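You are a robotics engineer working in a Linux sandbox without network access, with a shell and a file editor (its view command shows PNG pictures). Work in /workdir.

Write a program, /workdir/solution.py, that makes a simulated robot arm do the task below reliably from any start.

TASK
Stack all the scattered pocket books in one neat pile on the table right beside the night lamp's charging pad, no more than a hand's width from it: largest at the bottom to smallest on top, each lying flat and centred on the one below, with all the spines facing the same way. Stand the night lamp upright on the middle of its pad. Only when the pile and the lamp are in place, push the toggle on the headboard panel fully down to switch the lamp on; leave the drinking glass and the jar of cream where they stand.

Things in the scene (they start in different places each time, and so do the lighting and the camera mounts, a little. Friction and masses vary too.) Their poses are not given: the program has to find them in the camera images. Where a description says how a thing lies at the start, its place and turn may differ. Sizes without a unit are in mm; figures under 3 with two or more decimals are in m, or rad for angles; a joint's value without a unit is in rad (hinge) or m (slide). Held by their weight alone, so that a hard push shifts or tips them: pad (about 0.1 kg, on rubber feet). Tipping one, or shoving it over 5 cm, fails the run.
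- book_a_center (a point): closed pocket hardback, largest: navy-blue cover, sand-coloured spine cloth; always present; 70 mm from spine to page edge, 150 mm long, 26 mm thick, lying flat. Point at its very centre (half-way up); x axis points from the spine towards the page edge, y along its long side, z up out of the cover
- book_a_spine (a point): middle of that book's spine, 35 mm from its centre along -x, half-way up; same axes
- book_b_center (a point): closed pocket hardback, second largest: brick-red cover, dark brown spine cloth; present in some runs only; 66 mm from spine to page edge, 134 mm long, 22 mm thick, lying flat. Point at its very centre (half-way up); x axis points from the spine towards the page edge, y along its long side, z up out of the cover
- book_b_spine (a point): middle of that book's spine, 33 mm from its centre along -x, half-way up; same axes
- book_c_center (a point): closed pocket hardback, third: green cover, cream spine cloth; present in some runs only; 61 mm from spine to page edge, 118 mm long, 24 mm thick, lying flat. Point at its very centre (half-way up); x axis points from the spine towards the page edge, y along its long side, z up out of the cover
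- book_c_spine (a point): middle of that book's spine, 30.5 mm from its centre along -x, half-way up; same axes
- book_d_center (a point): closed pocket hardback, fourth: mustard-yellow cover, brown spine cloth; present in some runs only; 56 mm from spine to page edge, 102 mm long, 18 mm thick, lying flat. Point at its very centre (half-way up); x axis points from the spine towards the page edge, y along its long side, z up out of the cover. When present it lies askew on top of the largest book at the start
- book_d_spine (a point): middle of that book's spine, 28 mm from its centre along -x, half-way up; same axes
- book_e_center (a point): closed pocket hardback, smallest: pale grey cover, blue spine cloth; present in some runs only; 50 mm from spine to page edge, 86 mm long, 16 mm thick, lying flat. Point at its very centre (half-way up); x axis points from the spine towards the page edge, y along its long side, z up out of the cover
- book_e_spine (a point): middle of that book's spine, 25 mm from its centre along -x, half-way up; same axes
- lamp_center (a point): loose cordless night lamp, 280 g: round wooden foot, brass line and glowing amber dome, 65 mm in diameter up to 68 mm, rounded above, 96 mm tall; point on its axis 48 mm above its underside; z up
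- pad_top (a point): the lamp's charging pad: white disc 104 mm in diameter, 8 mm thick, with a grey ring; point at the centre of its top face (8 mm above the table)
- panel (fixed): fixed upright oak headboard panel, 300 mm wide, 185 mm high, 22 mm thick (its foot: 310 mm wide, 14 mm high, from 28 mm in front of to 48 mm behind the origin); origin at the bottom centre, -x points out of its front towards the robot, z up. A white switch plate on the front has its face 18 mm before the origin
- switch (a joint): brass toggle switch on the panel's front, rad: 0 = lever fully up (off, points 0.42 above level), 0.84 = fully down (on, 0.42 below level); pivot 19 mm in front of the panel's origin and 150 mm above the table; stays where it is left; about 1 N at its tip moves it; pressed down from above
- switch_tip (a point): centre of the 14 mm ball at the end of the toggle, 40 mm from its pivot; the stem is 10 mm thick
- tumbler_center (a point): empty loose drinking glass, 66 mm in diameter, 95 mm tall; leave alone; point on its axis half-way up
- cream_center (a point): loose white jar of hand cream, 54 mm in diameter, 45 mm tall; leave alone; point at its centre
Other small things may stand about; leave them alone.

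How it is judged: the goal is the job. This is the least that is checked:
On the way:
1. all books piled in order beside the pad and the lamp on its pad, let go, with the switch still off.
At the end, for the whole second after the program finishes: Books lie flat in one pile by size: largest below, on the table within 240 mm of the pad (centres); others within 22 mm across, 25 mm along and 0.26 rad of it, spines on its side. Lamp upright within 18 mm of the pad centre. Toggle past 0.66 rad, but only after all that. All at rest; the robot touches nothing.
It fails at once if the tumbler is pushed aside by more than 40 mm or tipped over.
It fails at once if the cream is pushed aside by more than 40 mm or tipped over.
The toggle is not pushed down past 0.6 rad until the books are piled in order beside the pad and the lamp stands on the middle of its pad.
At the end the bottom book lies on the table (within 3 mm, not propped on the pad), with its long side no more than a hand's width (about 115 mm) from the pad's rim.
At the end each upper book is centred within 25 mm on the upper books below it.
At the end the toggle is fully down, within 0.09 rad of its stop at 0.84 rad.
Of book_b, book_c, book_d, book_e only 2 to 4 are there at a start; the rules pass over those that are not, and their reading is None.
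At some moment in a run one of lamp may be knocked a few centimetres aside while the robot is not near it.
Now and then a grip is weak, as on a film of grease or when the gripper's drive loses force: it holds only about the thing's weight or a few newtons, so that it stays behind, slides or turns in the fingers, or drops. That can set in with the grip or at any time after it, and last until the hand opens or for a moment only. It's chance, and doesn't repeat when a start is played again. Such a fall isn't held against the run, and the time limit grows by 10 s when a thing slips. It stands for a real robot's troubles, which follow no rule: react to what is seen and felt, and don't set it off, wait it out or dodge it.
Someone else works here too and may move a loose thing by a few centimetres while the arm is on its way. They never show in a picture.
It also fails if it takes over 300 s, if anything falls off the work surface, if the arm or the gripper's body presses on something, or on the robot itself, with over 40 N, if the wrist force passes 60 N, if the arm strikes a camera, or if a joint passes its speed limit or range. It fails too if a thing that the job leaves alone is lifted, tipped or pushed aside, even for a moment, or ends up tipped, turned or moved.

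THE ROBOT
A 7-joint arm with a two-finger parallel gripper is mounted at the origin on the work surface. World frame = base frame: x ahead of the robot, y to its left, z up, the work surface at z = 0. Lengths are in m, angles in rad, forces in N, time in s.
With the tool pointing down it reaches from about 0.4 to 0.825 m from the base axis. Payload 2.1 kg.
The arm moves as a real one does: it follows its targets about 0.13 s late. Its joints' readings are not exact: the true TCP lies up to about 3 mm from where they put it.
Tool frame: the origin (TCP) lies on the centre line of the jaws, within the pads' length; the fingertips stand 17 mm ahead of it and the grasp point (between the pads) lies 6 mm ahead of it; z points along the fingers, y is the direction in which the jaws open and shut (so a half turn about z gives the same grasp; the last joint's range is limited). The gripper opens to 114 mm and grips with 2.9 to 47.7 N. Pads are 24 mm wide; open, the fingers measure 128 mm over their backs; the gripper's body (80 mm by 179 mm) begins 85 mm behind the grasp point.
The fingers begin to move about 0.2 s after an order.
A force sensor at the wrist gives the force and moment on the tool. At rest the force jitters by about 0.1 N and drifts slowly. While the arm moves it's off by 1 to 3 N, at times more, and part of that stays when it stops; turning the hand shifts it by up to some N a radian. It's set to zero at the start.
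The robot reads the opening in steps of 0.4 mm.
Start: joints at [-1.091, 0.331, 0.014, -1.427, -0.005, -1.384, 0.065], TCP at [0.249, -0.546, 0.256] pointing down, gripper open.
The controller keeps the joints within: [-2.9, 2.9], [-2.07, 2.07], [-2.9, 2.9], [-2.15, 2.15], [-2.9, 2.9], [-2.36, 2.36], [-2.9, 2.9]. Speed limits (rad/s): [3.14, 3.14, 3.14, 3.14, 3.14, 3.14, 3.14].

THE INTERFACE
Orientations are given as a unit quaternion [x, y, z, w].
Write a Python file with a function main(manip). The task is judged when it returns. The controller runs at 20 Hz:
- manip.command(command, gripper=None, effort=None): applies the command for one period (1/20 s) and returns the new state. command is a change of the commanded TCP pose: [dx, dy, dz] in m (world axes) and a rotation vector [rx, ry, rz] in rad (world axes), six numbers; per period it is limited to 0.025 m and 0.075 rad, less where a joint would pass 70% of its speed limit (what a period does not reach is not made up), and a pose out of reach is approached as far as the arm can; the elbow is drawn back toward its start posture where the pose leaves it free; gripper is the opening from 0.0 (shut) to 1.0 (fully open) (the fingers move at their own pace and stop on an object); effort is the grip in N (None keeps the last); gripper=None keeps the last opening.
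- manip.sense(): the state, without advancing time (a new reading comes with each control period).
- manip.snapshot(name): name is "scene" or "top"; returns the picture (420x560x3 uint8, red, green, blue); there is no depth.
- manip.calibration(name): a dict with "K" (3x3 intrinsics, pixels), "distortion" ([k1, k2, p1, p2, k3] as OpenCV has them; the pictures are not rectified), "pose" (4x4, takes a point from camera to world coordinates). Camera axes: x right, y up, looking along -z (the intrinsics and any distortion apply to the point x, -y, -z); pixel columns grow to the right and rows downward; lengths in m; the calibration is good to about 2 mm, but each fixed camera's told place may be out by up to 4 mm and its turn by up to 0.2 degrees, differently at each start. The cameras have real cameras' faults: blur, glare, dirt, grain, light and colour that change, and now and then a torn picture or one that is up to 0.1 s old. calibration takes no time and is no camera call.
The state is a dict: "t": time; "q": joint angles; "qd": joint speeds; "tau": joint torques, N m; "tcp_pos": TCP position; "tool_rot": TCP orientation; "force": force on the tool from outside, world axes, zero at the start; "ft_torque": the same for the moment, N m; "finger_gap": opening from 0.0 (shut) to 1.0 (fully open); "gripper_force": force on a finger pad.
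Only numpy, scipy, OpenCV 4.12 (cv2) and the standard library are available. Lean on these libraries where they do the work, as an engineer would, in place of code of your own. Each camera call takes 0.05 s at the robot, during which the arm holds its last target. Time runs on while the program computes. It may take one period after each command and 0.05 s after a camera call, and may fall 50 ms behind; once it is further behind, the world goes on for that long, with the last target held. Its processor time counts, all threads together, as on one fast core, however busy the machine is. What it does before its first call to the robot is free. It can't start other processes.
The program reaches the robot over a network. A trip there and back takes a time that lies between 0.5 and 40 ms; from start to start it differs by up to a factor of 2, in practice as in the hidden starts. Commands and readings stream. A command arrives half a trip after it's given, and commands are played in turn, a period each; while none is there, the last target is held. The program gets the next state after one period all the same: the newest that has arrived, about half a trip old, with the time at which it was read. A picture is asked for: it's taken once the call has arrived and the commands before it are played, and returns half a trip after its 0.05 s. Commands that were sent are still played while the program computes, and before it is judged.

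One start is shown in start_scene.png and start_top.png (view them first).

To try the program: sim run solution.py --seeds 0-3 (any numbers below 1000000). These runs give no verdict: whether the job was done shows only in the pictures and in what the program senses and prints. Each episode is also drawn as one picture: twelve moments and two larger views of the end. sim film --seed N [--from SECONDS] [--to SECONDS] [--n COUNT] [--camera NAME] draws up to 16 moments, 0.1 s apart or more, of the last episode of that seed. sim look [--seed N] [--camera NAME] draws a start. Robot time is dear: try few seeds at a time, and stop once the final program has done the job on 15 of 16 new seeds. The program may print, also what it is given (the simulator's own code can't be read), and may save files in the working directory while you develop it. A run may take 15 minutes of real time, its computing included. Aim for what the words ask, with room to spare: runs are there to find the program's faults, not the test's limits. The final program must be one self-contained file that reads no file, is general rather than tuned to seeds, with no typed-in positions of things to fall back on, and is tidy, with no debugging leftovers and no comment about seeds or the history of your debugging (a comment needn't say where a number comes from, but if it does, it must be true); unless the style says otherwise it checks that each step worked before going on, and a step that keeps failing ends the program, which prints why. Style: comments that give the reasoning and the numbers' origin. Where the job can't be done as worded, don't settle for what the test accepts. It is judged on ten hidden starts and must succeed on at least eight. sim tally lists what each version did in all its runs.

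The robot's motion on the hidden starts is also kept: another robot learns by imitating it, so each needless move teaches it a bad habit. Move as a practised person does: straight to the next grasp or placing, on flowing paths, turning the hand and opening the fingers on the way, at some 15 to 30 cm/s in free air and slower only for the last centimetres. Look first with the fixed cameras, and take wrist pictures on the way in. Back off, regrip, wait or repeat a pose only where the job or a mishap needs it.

View /workdir/start_scene.png

View /workdir/start_top.png

```bash
cd /workdir; ls -la; sim --help; sim run --help; sim look --help; sim film --help; nproc; python3 -V
```

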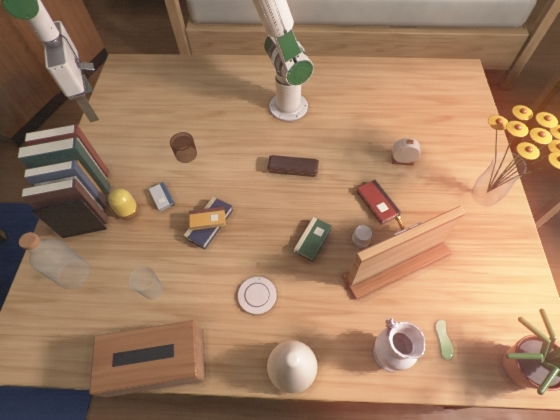

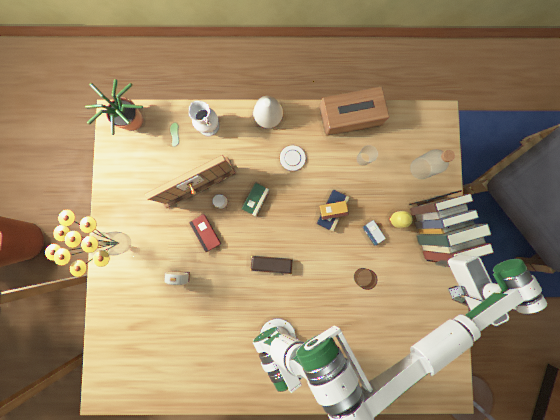

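```text
total 640
drwxr-xr-x  3 agent agent   4096 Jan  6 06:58 .
drwxr-xr-x 23 root  root    4096 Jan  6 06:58 ..
drwxr-xr-x  2 agent agent   4096 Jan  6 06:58 pics
-rw-r--r--  1 agent agent 295358 Jan  1  1970 start_scene.png
-rw-r--r--  1 agent agent 340052 Jan  1  1970 start_top.png
usage: sim [-h] {run,look,film,tally} ...

positional arguments:
  {run,look,film,tally}

options:
  -h, --help            show this help message and exit
usage: sim run [-h] [--seeds SEEDS] [--film] program

positional arguments:
  program

options:
  -h, --help     show this help message and exit
  --seeds SEEDS
  --film
usage: sim look [-h] [--seed SEED] [--camera CAMERA]

options:
  -h, --help       show this help message and exit
  --seed SEED
  --camera CAMERA
usage: sim film [-h] [--seed SEED] [--from START] [--to STOP] [--n N]
                [--camera CAMERA]

options:
  -h, --help       show this help message and exit
  --seed SEED
  --from START
  --to STOP
  --n N
  --camera CAMERA
4
Python 3.13.15
```

```bash
cd /workdir; ls pics; mkdir -p dev data; cat > dev/grab.py <<'E'
import numpy as np, cv2, pickle, os, time
def main(manip):
    s=manip.sense(); print(s)
    d={'s':s}
    for n in('scene','top'):
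        d[n]=[manip.snapshot(n) for _ in range(4)]
        d[n+'_cal']=manip.calibration(n)
        print(n,d[n+'_cal'])
    try: print(manip.calibration('wrist'))
    except Exception as e: print(e)
    print(manip.sense()['t'])
    i=len(os.listdir('data'))
    pickle.dump(d,open('data/s%d_%d.pkl'%(i,time.time()*1000),'wb'))
E
time sim run dev/grab.py --seeds 0; ls data pics
python3 -c "
import cv2
for n in('scene','top'):
    im=cv2.imread('start_%s.png'%n); cv2.imwrite('/tmp/%s.png'%n,cv2.resize(im[90:330,90:470],None,fx=4,fy=4,interpolation=cv2.INTER_CUBIC))
"
```

View /tmp/scene.png

View /tmp/top.png

```text
seed 0: ran (1.92 s)
  peaks (forces smoothed over 0.04 s; joint_speed as a share of its limit): {'wrist_N': 0.02, 'joint_speed': 0.0}
  printed:
    {'t': 0.0, 'q': array([-1.09146833e+00,  3.30595754e-01,  1.72386171e-02, -1.43147457e+00,
           -1.13855540e-04, -1.38365972e+00,  6.60932106e-02]), 'qd': array([-0.00342385, -0.00160671, -0.00281431, -0.00039738,  0.00218322,
            0.00486788,  0.00045484]), 'tau': array([ 8.94480865e-02, -2.39108505e+01, -8.88999538e-01,  1.00596486e+01,
           -3.92758744e-01, -2.72220894e-01,  8.25947439e-03]), 'tcp_pos': array([ 0.25130364, -0.54305888,  0.25339303]), 'tool_rot': array([ 8.41565804e-01, -5.40143772e-01, -4.65524599e-04, -3.38916580e-03]), 'force': array([0., 0., 0.]), 'ft_torque': array([-0.00149639, -0.00096792, -0.0022508 ]), 'gripper_force': 0.0, 'finger_gap': 1.0014091949973578}
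    scene {'K': array([[381.2375 ,   0.     , 283.7525 ],
           [  0.     , 380.765  , 210.59375],
           [  0.     ,   0.     ,   1.     ]]), 'distortion': array([-0.05472,  0.05893, -0.00073,  0.0007 , -0.01938]), 'pose': array([[-0.06396319, -0.87048722,  0.48801713,  1.00407427],
           [ 0.99794261, -0.0579429 ,  0.02744379,  0.02874824],
           [ 0.00438766,  0.48876848,  0.8724025 ,  1.02181807],
           [ 0.        ,  0.        ,  0.        ,  1.        ]])}
    top {'K': array([[320.55625,   0.     , 281.67   ],
           [  0.     , 320.6525 , 203.83875],
           [  0.     ,   0.     ,   1.     ]]), 'distortion': array([-0.0326 ,  0.03686, -0.00016, -0.00024, -0.01284]), 'pose': array([[-0.00591838,  0.99395319, -0.10964505,  0.38211765],
           [-0.9999802 , -0.00564806,  0.00277582, -0.01209344],
           [ 0.00213976,  0.10965931,  0.99396693,  1.25237033],
           [ 0.        ,  0.        ,  0.        ,  1.        ]])}
    cameras: scene, top
    0.6167
1 run
data:
s0_1799218756754.pkl

pics:

real	0m17.996s
user	0m0.069s
sys	0m0.021s
```

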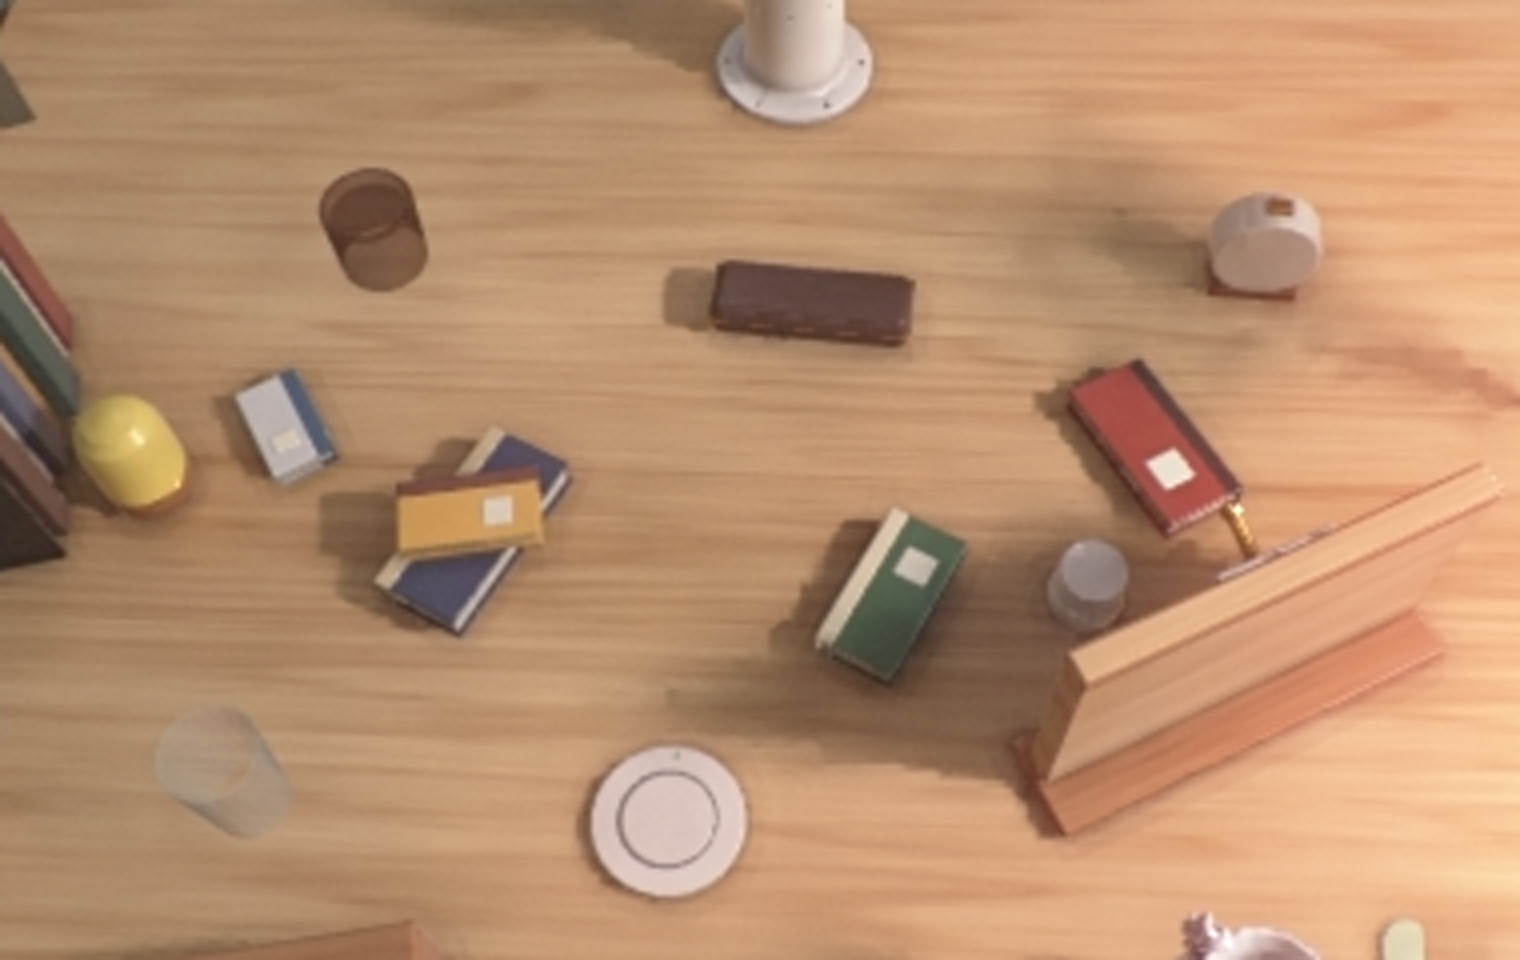

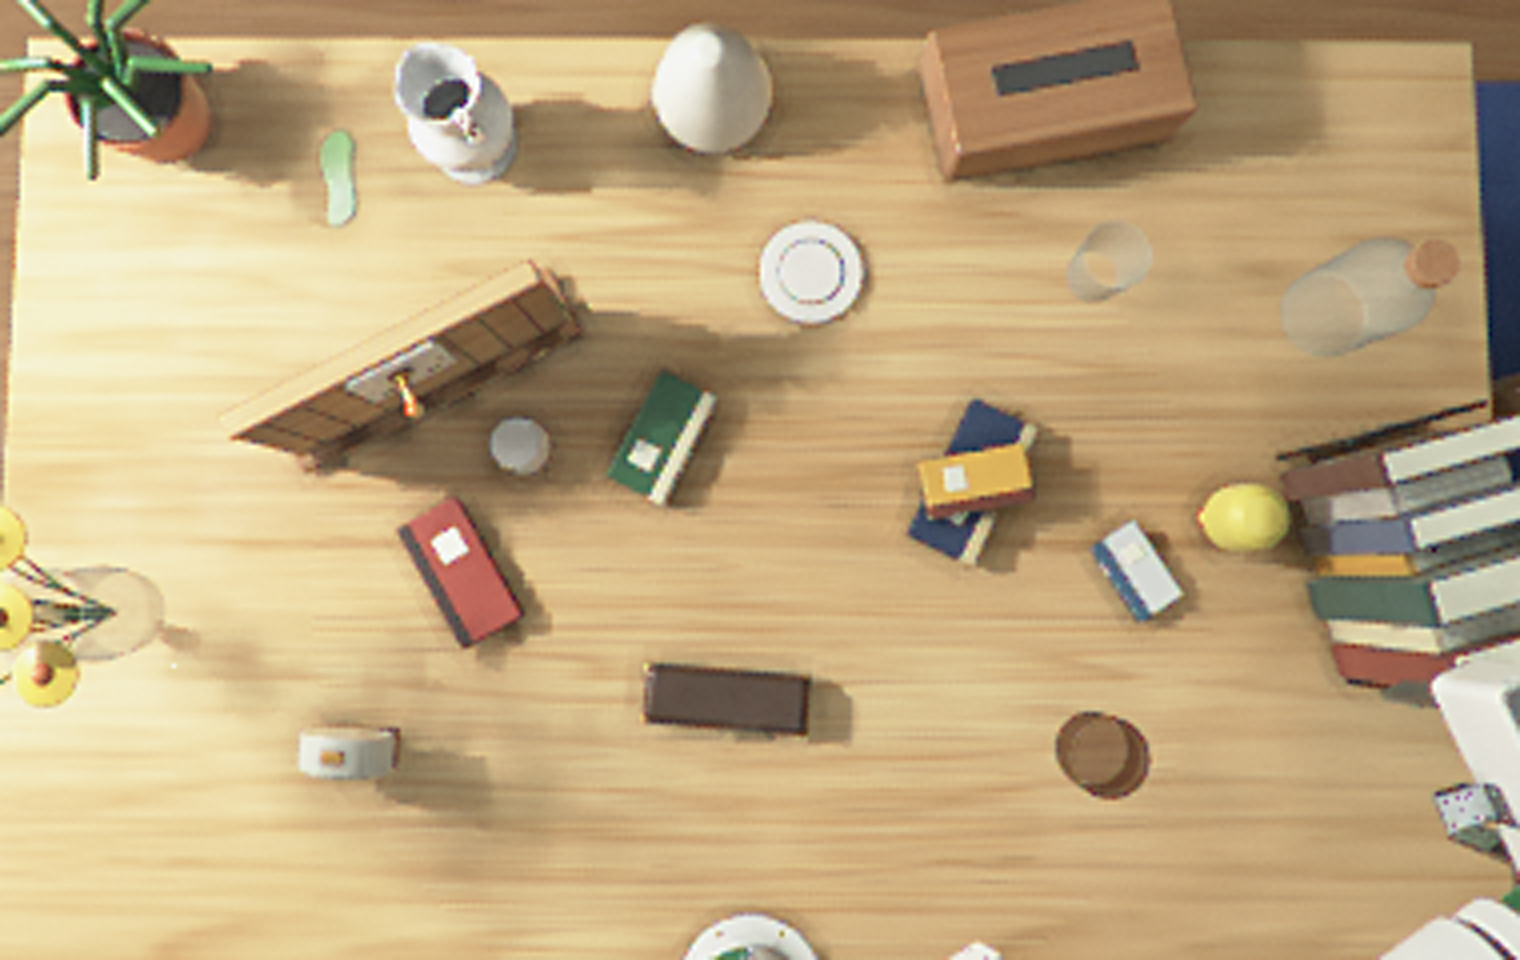

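```bash
cd /workdir; rm data/*; cat > dev/grab.py <<'E'
import numpy as np, cv2, pickle, os, time
def main(manip):
    d={'s':manip.sense()}
    for n in('scene','top'):
        d[n]=[manip.snapshot(n) for _ in range(3)]
        d[n+'_cal']=manip.calibration(n)
    k='%08x'%(int(d['top_cal']['pose'][0,3]*1e9)%2**32)
    print(k)
    pickle.dump(d,open('data/%s.pkl'%k,'wb'))
E
time sim run dev/grab.py --seeds 0-15 > dev/grab0.txt; head -12 dev/grab0.txt; ls data pics; sim look --seed 1; sim tally
```

```text
seed 0: ran (1.76 s)
  peaks (forces smoothed over 0.04 s; joint_speed as a share of its limit): {'wrist_N': 0.02, 'joint_speed': 0.0}
  printed:
    16c6a713
seed 1: ran (1.76 s)
  peaks (forces smoothed over 0.04 s; joint_speed as a share of its limit): {'wrist_N': 0.02, 'joint_speed': 0.0}
  printed:
    15d3b655
seed 2: ran (1.77 s)
  peaks (forces smoothed over 0.04 s; joint_speed as a share of its limit): {'wrist_N': 0.02, 'joint_speed': 0.0}
  printed:
    1664e065
data:
15cd9469.pkl
15d3b655.pkl
15f455d8.pkl
1631e212.pkl
164c4c3c.pkl
165c47de.pkl
1664e065.pkl
167774d7.pkl
16c6a713.pkl
16fb7b8f.pkl
173f4a32.pkl
17a26369.pkl
17b14ad3.pkl
17e8cbee.pkl
1801d759.pkl
181f0508.pkl

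pics:
picture: /workdir/pics/look_1.png
version 1, dev/grab.py: 1 runs, on seeds 0; peak wrist force 0 N, highest fall 0 mm, largest shift of a thing to be left alone 0 mm
version 2, dev/grab.py: 16 runs, on seeds 0-15; peak wrist force 0 N, highest fall 0 mm, largest shift of a thing to be left alone 0 mm
The program as it stands hasn't run.

real	1m7.938s
user	0m0.053s
sys	0m0.012s
```

```bash
cd /workdir; cat > dev/rename.py <<'E'
import re,sys,os
t=open(sys.argv[1]).read()
for s,k in re.findall(r'seed (\d+):.*?printed:\s+(\w{8})',t,re.S):
    if os.path.exists(f'data/{k}.pkl'): os.rename(f'data/{k}.pkl',f'data/s{s}.pkl')
E
python3 dev/rename.py dev/grab0.txt; python3 -c "
import cv2,pickle,numpy as np
for g in range(4):
  rows=[]
  for s in range(4*g,4*g+4):
    d=pickle.load(open(f'data/s{s}.pkl','rb'))
    rows.append(np.hstack([d['scene'][0][60:400],d['top'][0][60:400]]))
    print(s,d['scene_cal']['pose'][:3,3].round(3),d['top_cal']['pose'][:3,3].round(3),d['top_cal']['K'][0,0])
  cv2.imwrite(f'/tmp/g{g}.png',cv2.resize(np.vstack(rows)[...,::-1],None,fx=1.4,fy=1.4,interpolation=cv2.INTER_CUBIC))
"
```

View /tmp/g0.png

View /tmp/g1.png

View /tmp/g2.png

View /tmp/g3.png

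```text
0 [1.004 0.029 1.022] [ 0.382 -0.012  1.252] 320.55625000000003
1 [1.006 0.004 0.987] [ 0.366 -0.003  1.276] 320.55625000000003
2 [1.023 0.035 1.009] [0.376 0.015 1.28 ] 320.55625000000003
3 [1.023 0.017 1.011] [ 3.900e-01 -1.000e-03  1.279e+00] 320.55625000000003
4 [1.019 0.043 1.009] [ 0.368 -0.015  1.278] 320.55625000000003
5 [1.01  0.015 1.01 ] [0.377 0.009 1.266] 320.55625000000003
6 [1.006 0.02  1.015] [ 0.405 -0.017  1.267] 320.55625000000003
7 [0.997 0.012 0.985] [ 0.366 -0.01   1.258] 320.55625000000003
8 [1.035 0.026 0.984] [0.397 0.007 1.27 ] 320.55625000000003
9 [1.013 0.035 0.995] [ 0.375 -0.003  1.279] 320.55625000000003
10 [1.008 0.032 1.007] [ 0.403 -0.008  1.284] 320.55625000000003
11 [0.999 0.045 1.008] [ 0.374 -0.01   1.285] 320.55625000000003
12 [1.01  0.033 1.02 ] [0.386 0.007 1.267] 320.55625000000003
13 [1.03  0.027 1.011] [ 0.401 -0.006  1.28 ] 320.55625000000003
14 [1.023 0.017 1.002] [ 0.397 -0.004  1.271] 320.55625000000003
15 [1.007 0.004 0.996] [0.372 0.003 1.279] 320.55625000000003
```

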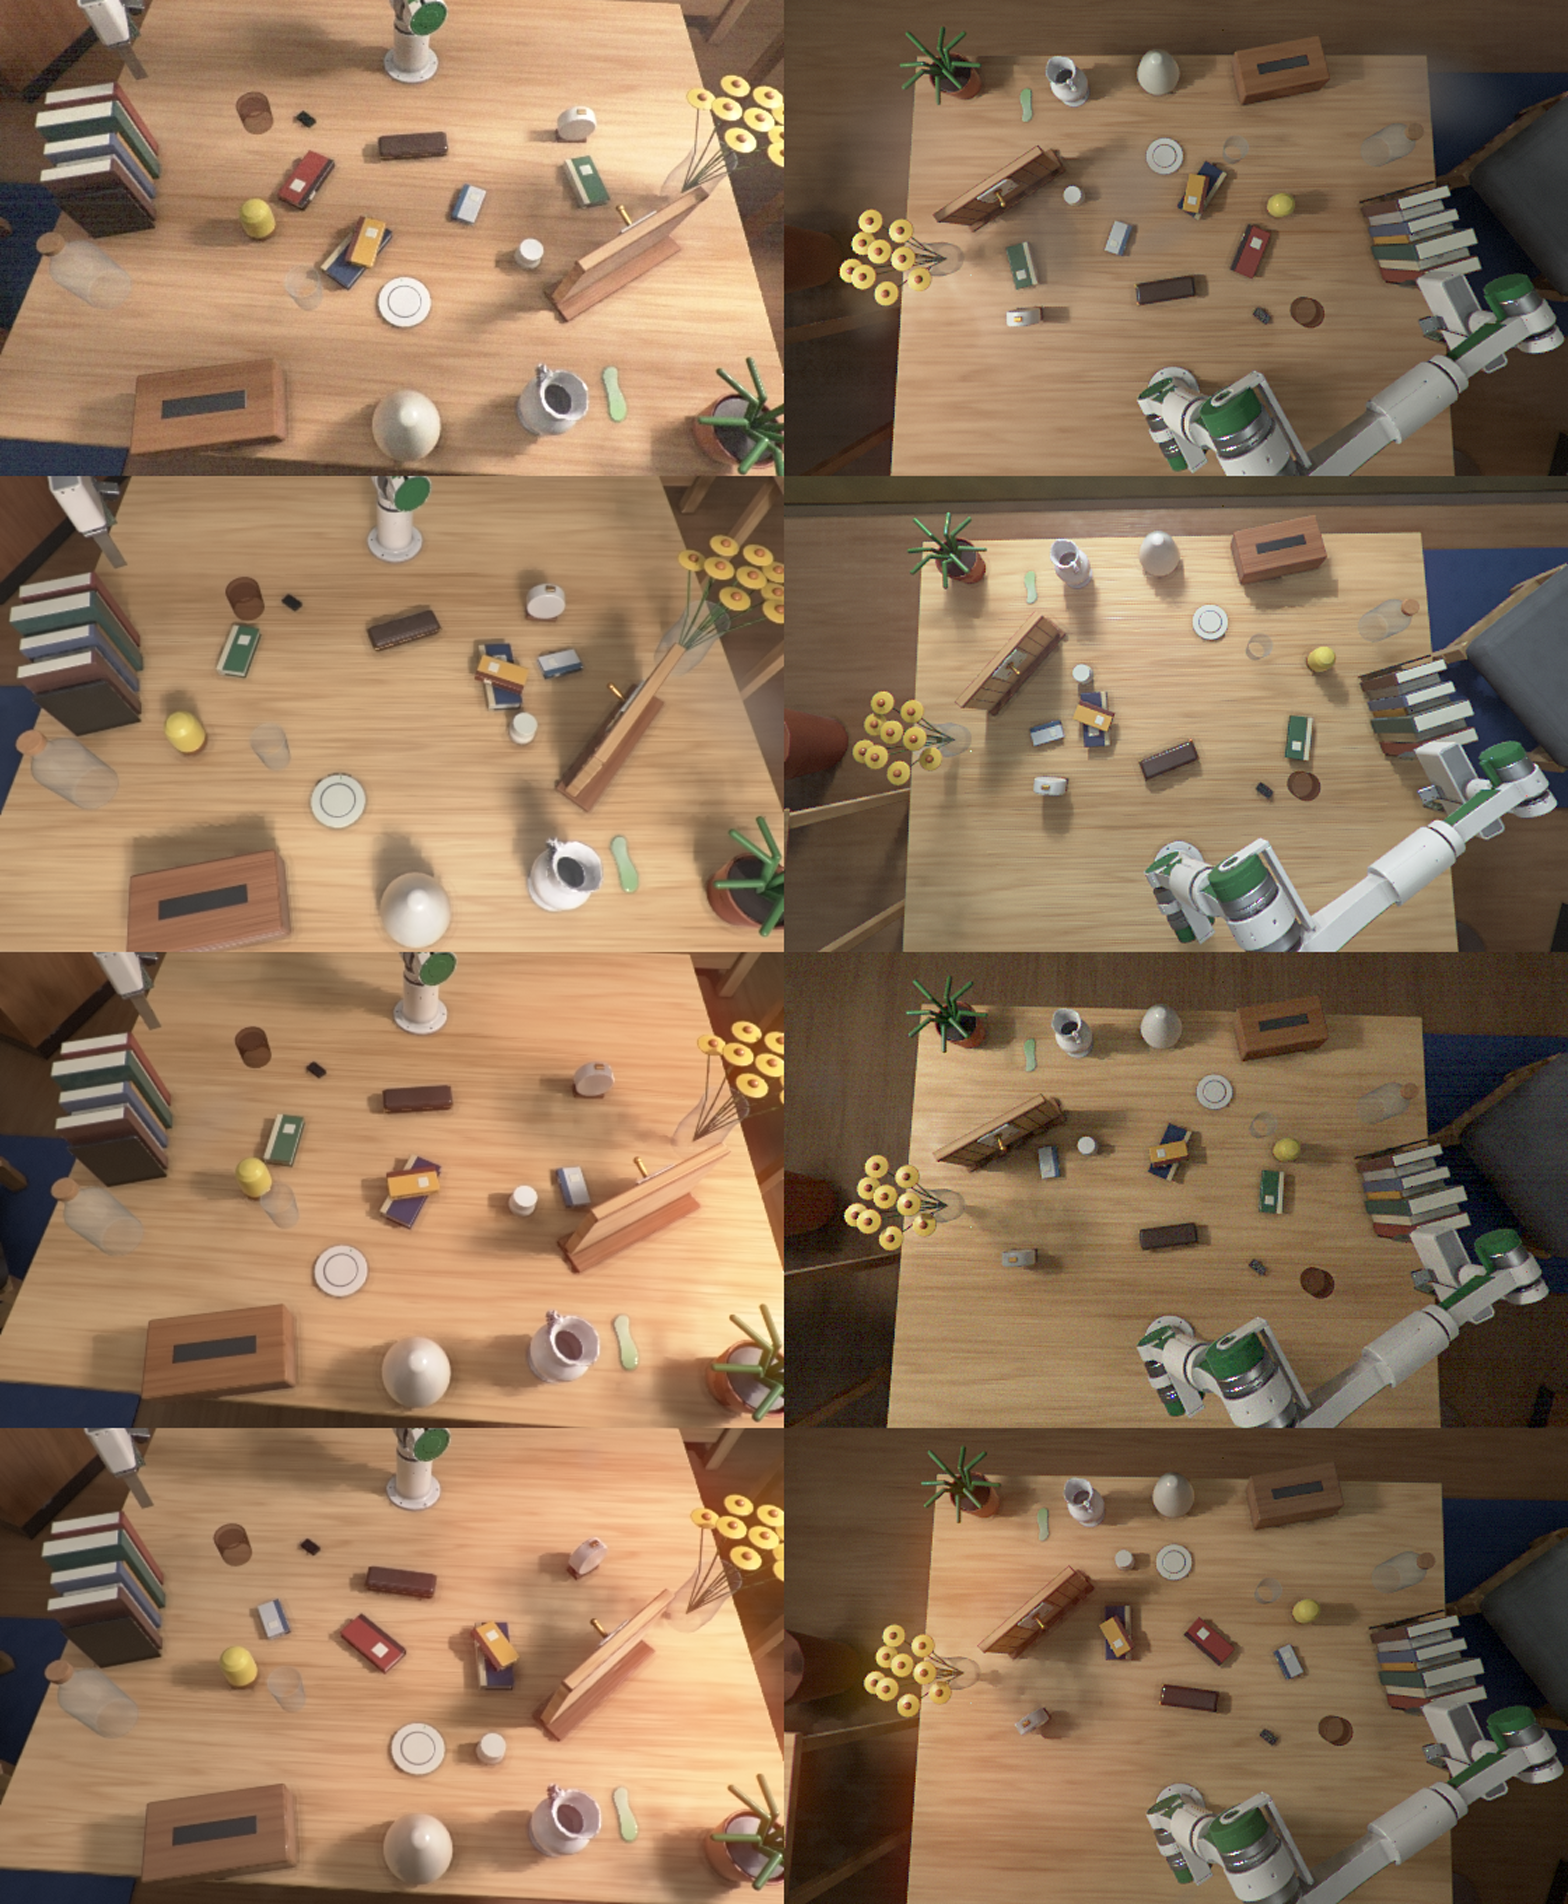

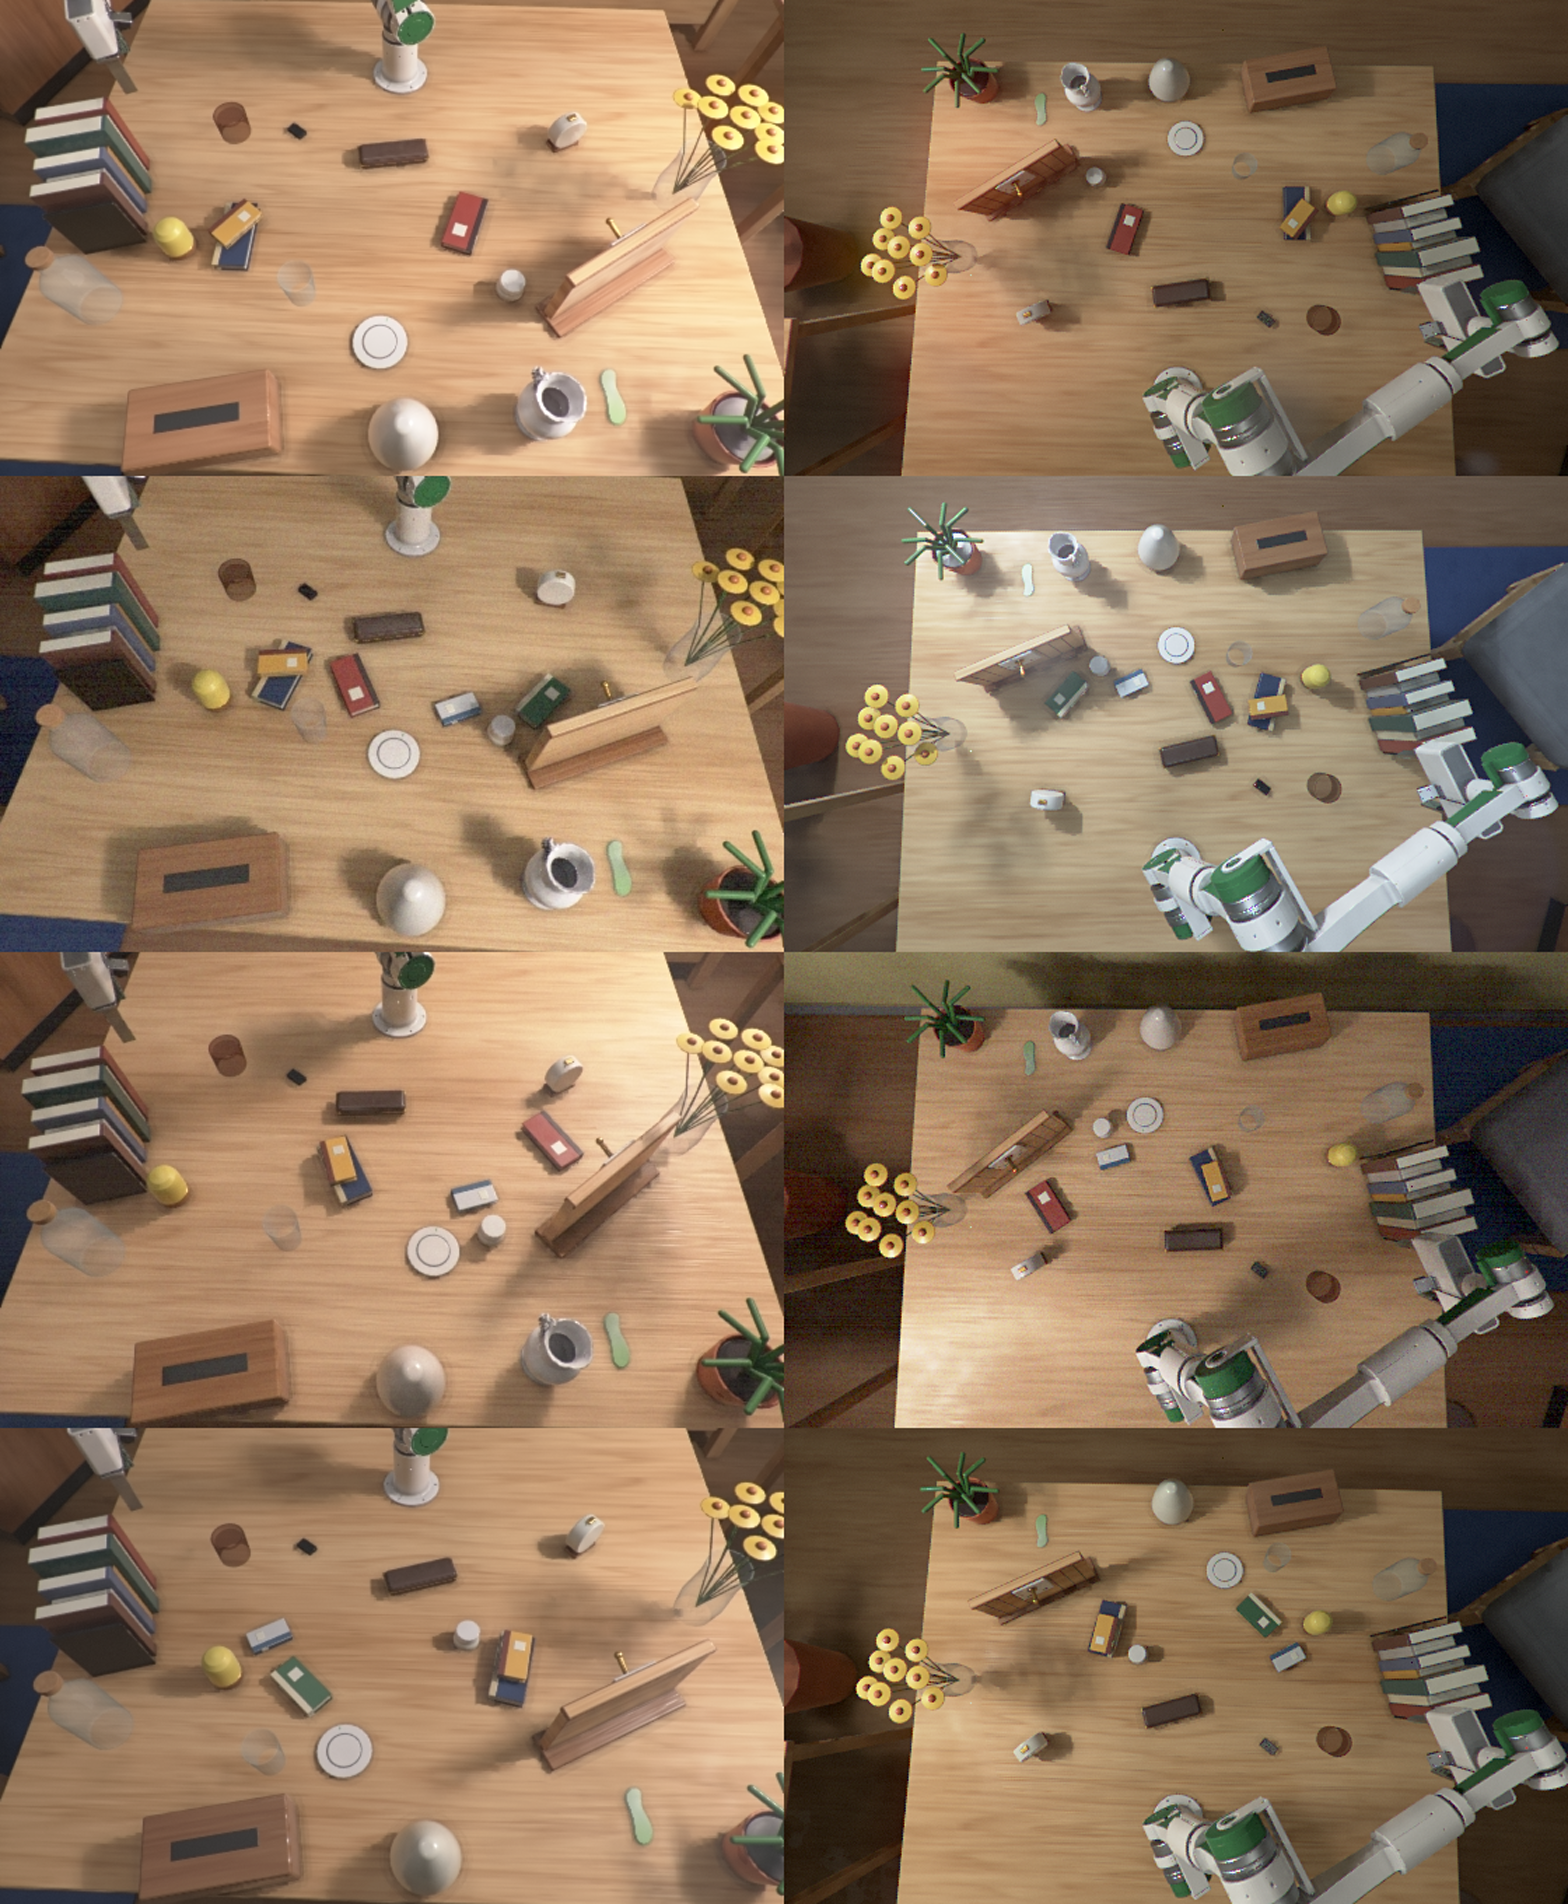

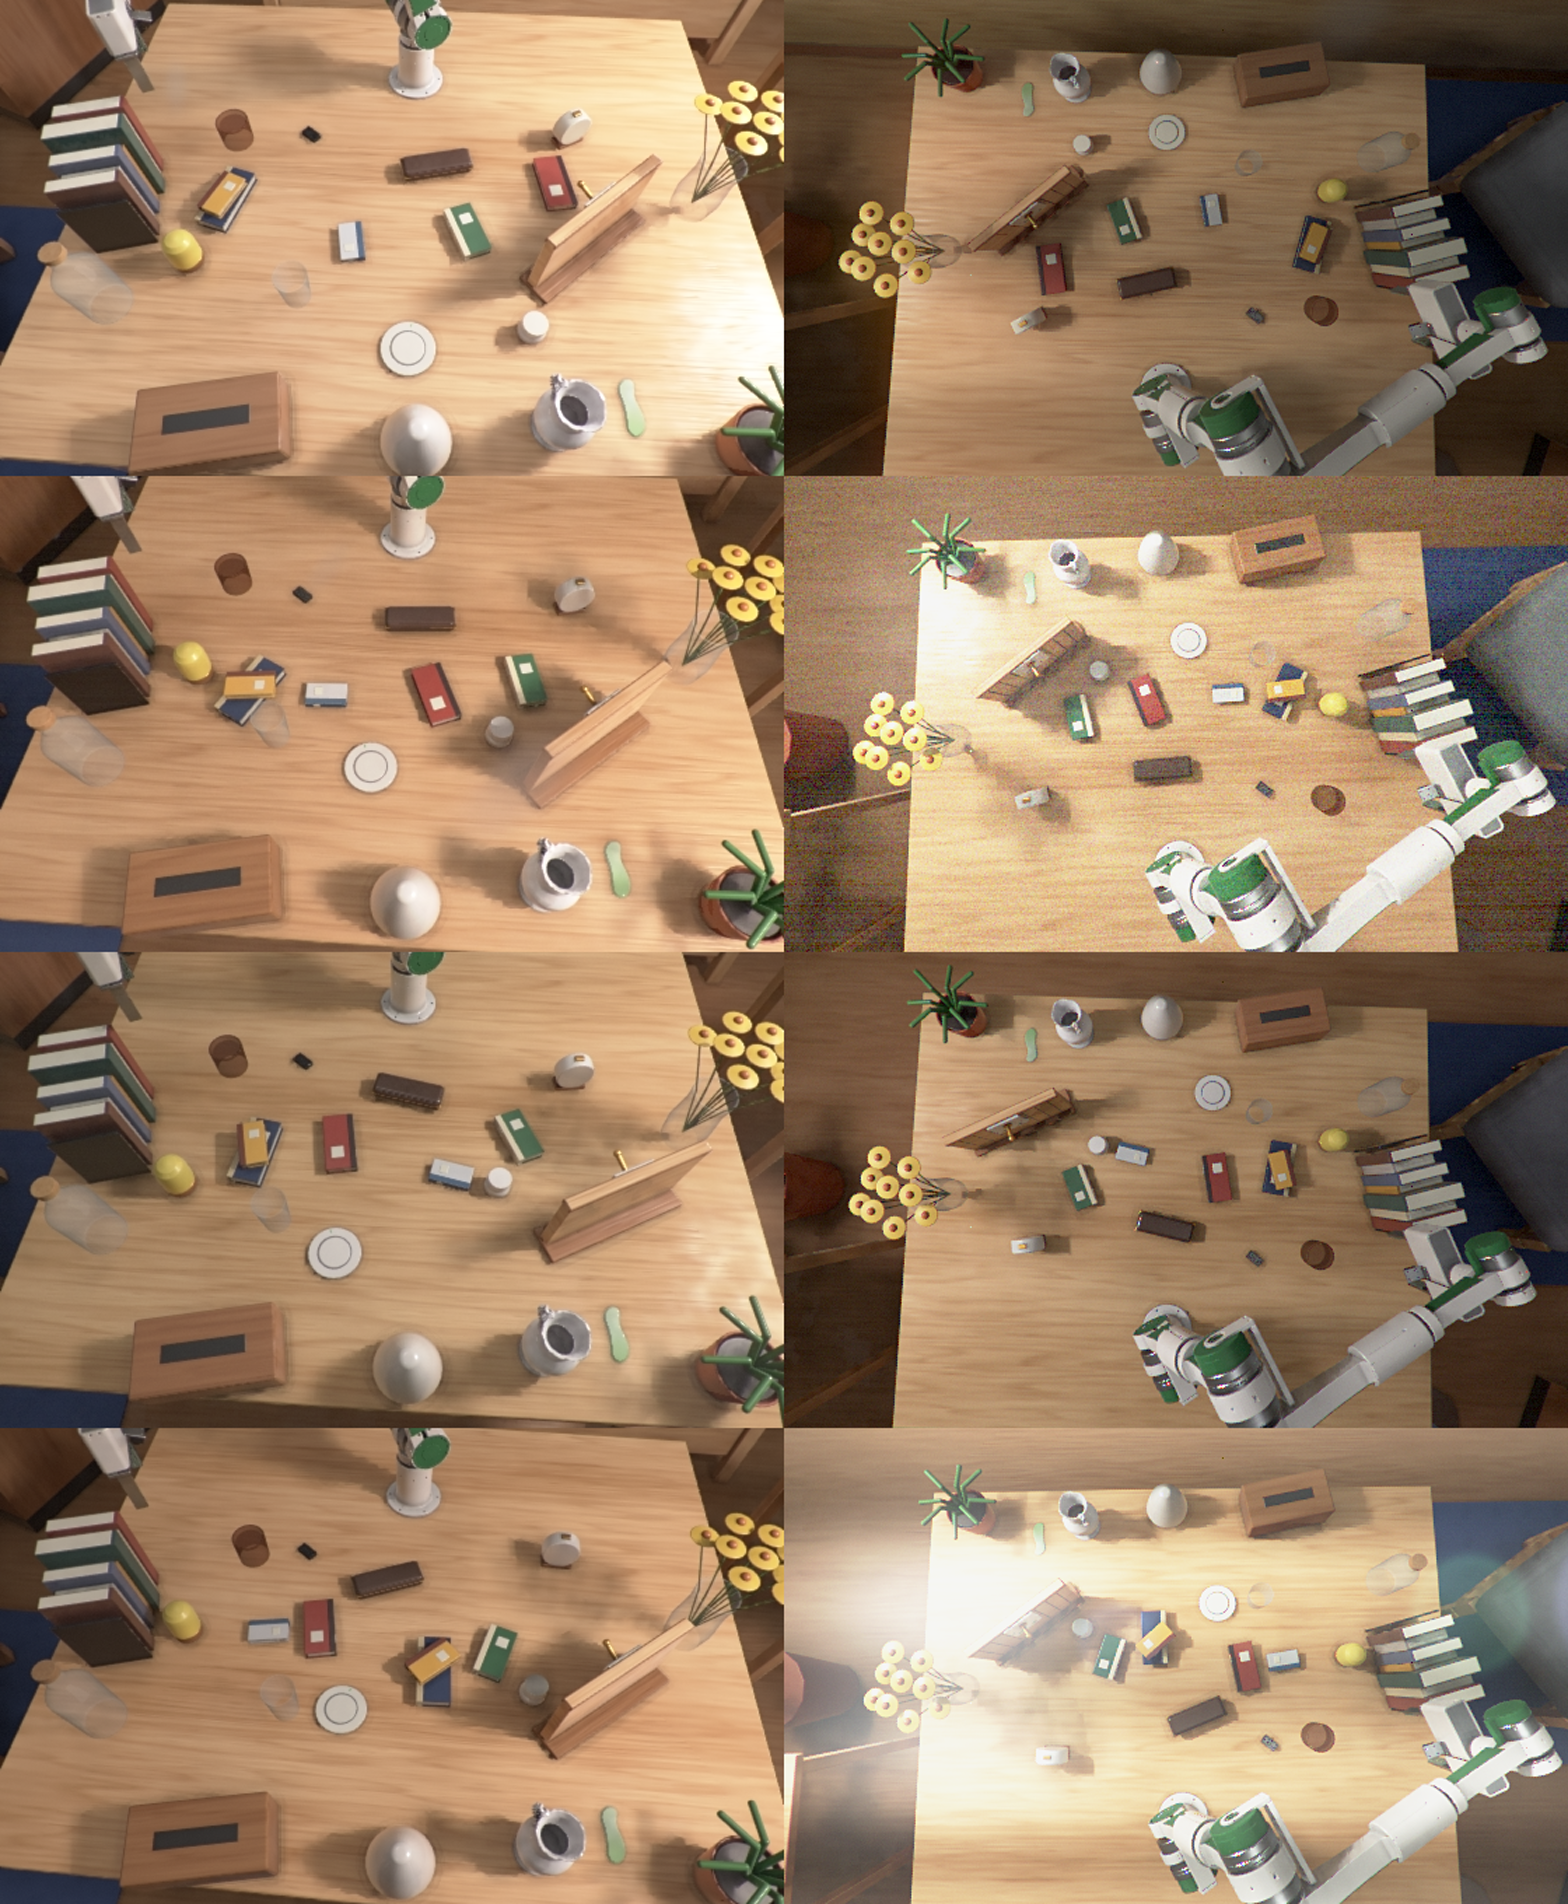

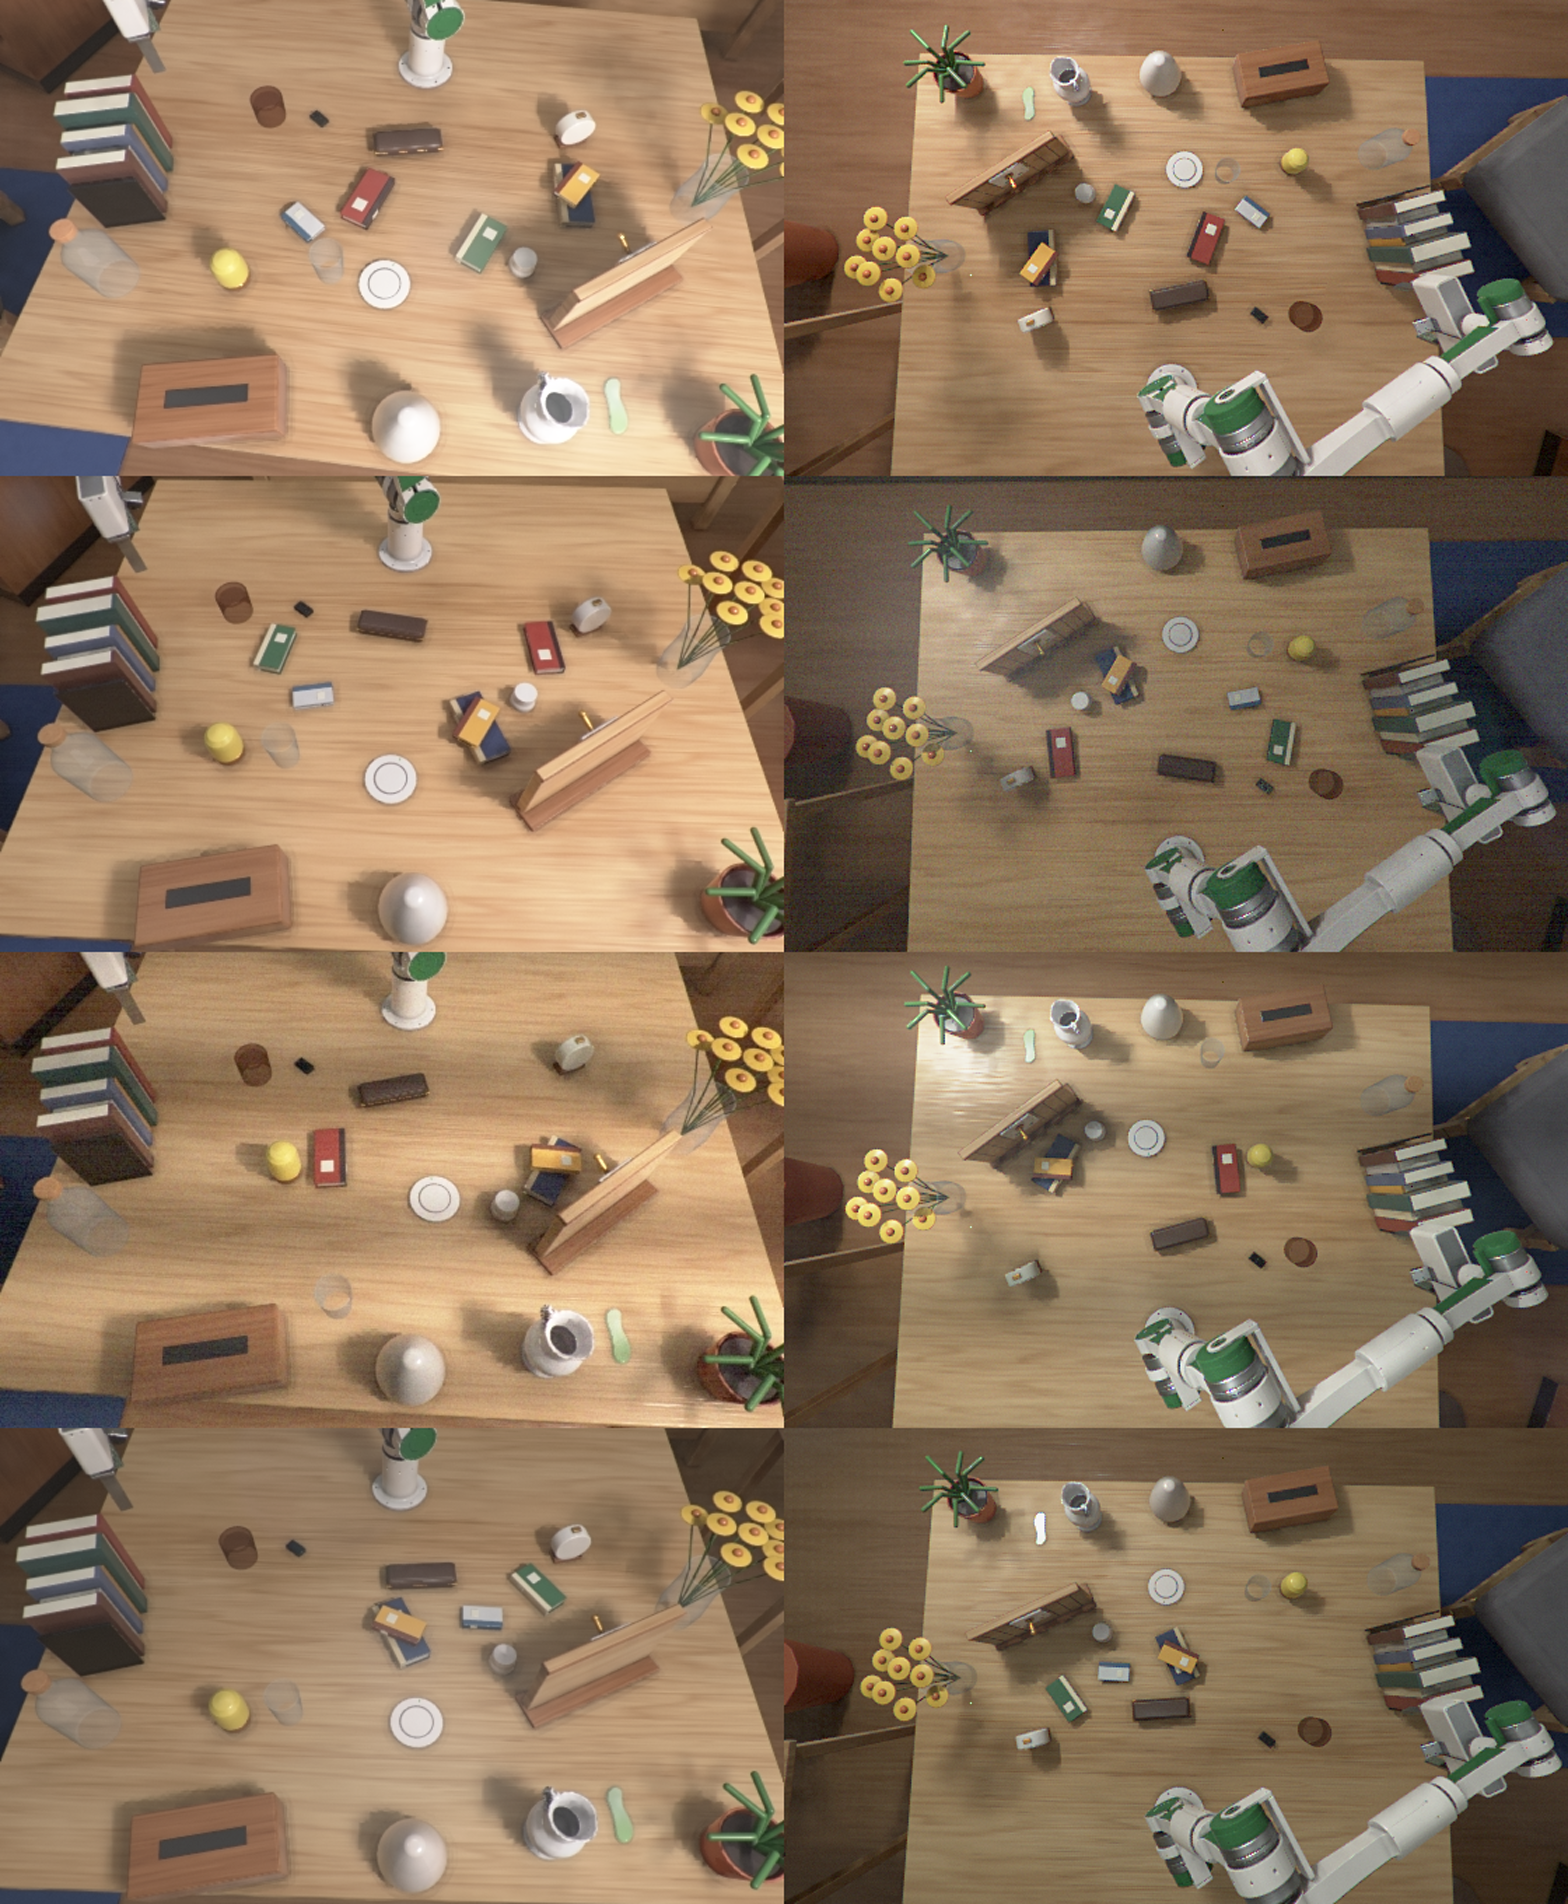

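```bash
cd /workdir; cat > dev/probe.py <<'E'
import numpy as np, cv2, pickle
from scipy.spatial.transform import Rotation as R
def main(m):
    s=m.sense(); P=s['tcp_pos'].copy(); Q=R.from_quat(s['tool_rot']); log=[]; pics=[]
    def rot(yaw,ty=0,tx=0): return R.from_euler('z',yaw)*R.from_euler('x',np.pi)*R.from_euler('y',ty)*R.from_euler('x',tx)
    def go(p,q,g=None,v=.25,hold=6,pic=True):
        nonlocal P,Q
        p=np.array(p,float); d=p-P; r=(q*Q.inv()).as_rotvec()
        n=int(max(np.linalg.norm(d)/v*20*1.5,np.linalg.norm(r)/.06*1.5,2)); u=np.linspace(0,1,n+1); u=3*u**2-2*u**3
        for a,b in zip(u[:-1],u[1:]):
            s=m.command(np.r_[d,r]*(b-a),gripper=g); log.append((P+d*b,(R.from_rotvec(r*b)*Q).as_quat(),g,s))
        P,Q=p,q
        for i in range(hold): s=m.command(np.zeros(6),gripper=g); log.append((P,Q.as_quat(),g,s))
        print(p,(s['tcp_pos']-p).round(4),(R.from_quat(s['tool_rot'])*q.inv()).as_rotvec().round(3),s['q'].round(2),s['force'].round(2),round(s['finger_gap'],3))
        if pic: pics.append((s,m.snapshot('scene'),m.snapshot('top')))
    go([.35,-.4,.33],rot(-.8),1.,pic=False)
    go([.55,0,.25],rot(0),1.)
    go([.55,0,.25],rot(0),0.,hold=25)
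    go([.55,0,.25],rot(1.57),.6,hold=10)
    go([.7,0,.5],rot(0,1.0),1.)
    go([.7,0,.5],rot(0,1.0)*R.from_euler('z',1.57),1.)
    go([.7,0,.5],rot(0,1.0)*R.from_euler('z',2.7),0.)
    go([.7,0,.5],rot(0,1.0),0.)
    go([.5,.2,.3],rot(-1.,.3,.4),1.)
    go([.42,0,.2],rot(-1.57,0,0),1.)
    go([.6,-.2,.25],rot(-2.4,-.3,-.4),1.)
    go([.78,0,.2],rot(0,0,0),1.)
    pickle.dump((log,pics,{n:m.calibration(n) for n in('scene','top')}),open('data/probe.pkl','wb'))
E
sim run dev/probe.py --seeds 1; ls pics; sim look --seed 1 --camera x
```

```text
seed 1: ran (30.7 s, 0.13 s of it while the program computed)
  peaks (forces smoothed over 0.04 s; joint_speed as a share of its limit): {'wrist_N': 1.26, 'joint_speed': 0.42}
  printed:
    [ 0.35 -0.4   0.33] [-0.0024 -0.0019  0.0009] [-0.006  0.003  0.   ] [-0.87  0.15  0.1  -1.48 -0.02 -1.51  0.03] [0.65 0.44 0.12] 1.001
    [0.55 0.   0.25] [-0.0019 -0.0035  0.0022] [-0.006 -0.005 -0.002] [-0.15  0.19  0.26 -1.61 -0.06 -1.34  0.12] [0.19 1.4  0.17] 1.001
    [0.55 0.   0.25] [-0.0018 -0.0026  0.0022] [-0.005 -0.005 -0.001] [-0.06  0.2   0.15 -1.6  -0.04 -1.34  0.1 ] [ 0.26  1.45 -0.04] 0.003
    [0.55 0.   0.25] [-0.002  -0.0027  0.002 ] [ 0.005 -0.005 -0.   ] [-0.06  0.2   0.14 -1.6  -0.03 -1.34 -1.48] [-0.78  2.4   0.05] 0.601
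    [0.7 0.  0.5] [-0.0025 -0.0053  0.0046] [ 0.002 -0.006 -0.01 ] [-0.01 -0.07  0.08 -1.68 -0.13 -0.54  0.17] [-0.84  1.35  0.74] 1.001
    [0.7 0.  0.5] [-0.0022 -0.0027  0.001 ] [-0.003  0.007 -0.003] [-0.01 -0.07  0.08 -1.67 -0.13 -0.55  1.72] [-1.14 -0.35 -0.32] 1.001
    [0.7 0.  0.5] [-0.0012 -0.0024  0.0018] [0.001 0.007 0.003] [-0.02 -0.07  0.1  -1.67 -0.1  -0.55  2.83] [-2.    0.09 -1.27] 0.003
    [0.7 0.  0.5] [-0.0023 -0.0031  0.0019] [-0.002 -0.004 -0.005] [ 0.16 -0.05 -0.07 -1.66 -0.16 -0.53  0.18] [-0.56  1.24  0.56] 0.003
    [0.5 0.2 0.3] [-0.0015 -0.002   0.0028] [-0.004  0.    -0.003] [ 0.41 -0.11  0.2  -1.93 -0.34 -0.95  1.7 ] [0.09 0.51 0.44] 1.001
    [0.42 0.   0.2 ] [-0.0018 -0.0026  0.0022] [-0.005  0.005 -0.002] [ 0.23  0.01 -0.15 -1.93 -0.   -1.21  1.66] [-0.53  0.15  0.11] 1.001
    [ 0.6  -0.2   0.25] [-0.0012 -0.0037  0.0007] [-0.001  0.008  0.001] [-0.44  0.61 -0.06 -1.08  0.43 -1.74  1.86] [-0.69 -0.39 -0.69] 1.001
    [0.78 0.   0.2 ] [-0.0025 -0.0027  0.0029] [-0.005 -0.004  0.   ] [-0.11  0.71  0.31 -0.96 -0.21 -1.49  0.15] [ 0.87  1.64 -0.34] 1.001
seed 1 drawn, picture: /workdir/pics/film_18_1.png
1 run
film_18_1.png
look_1.png
refused: cameras: scene, top
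```

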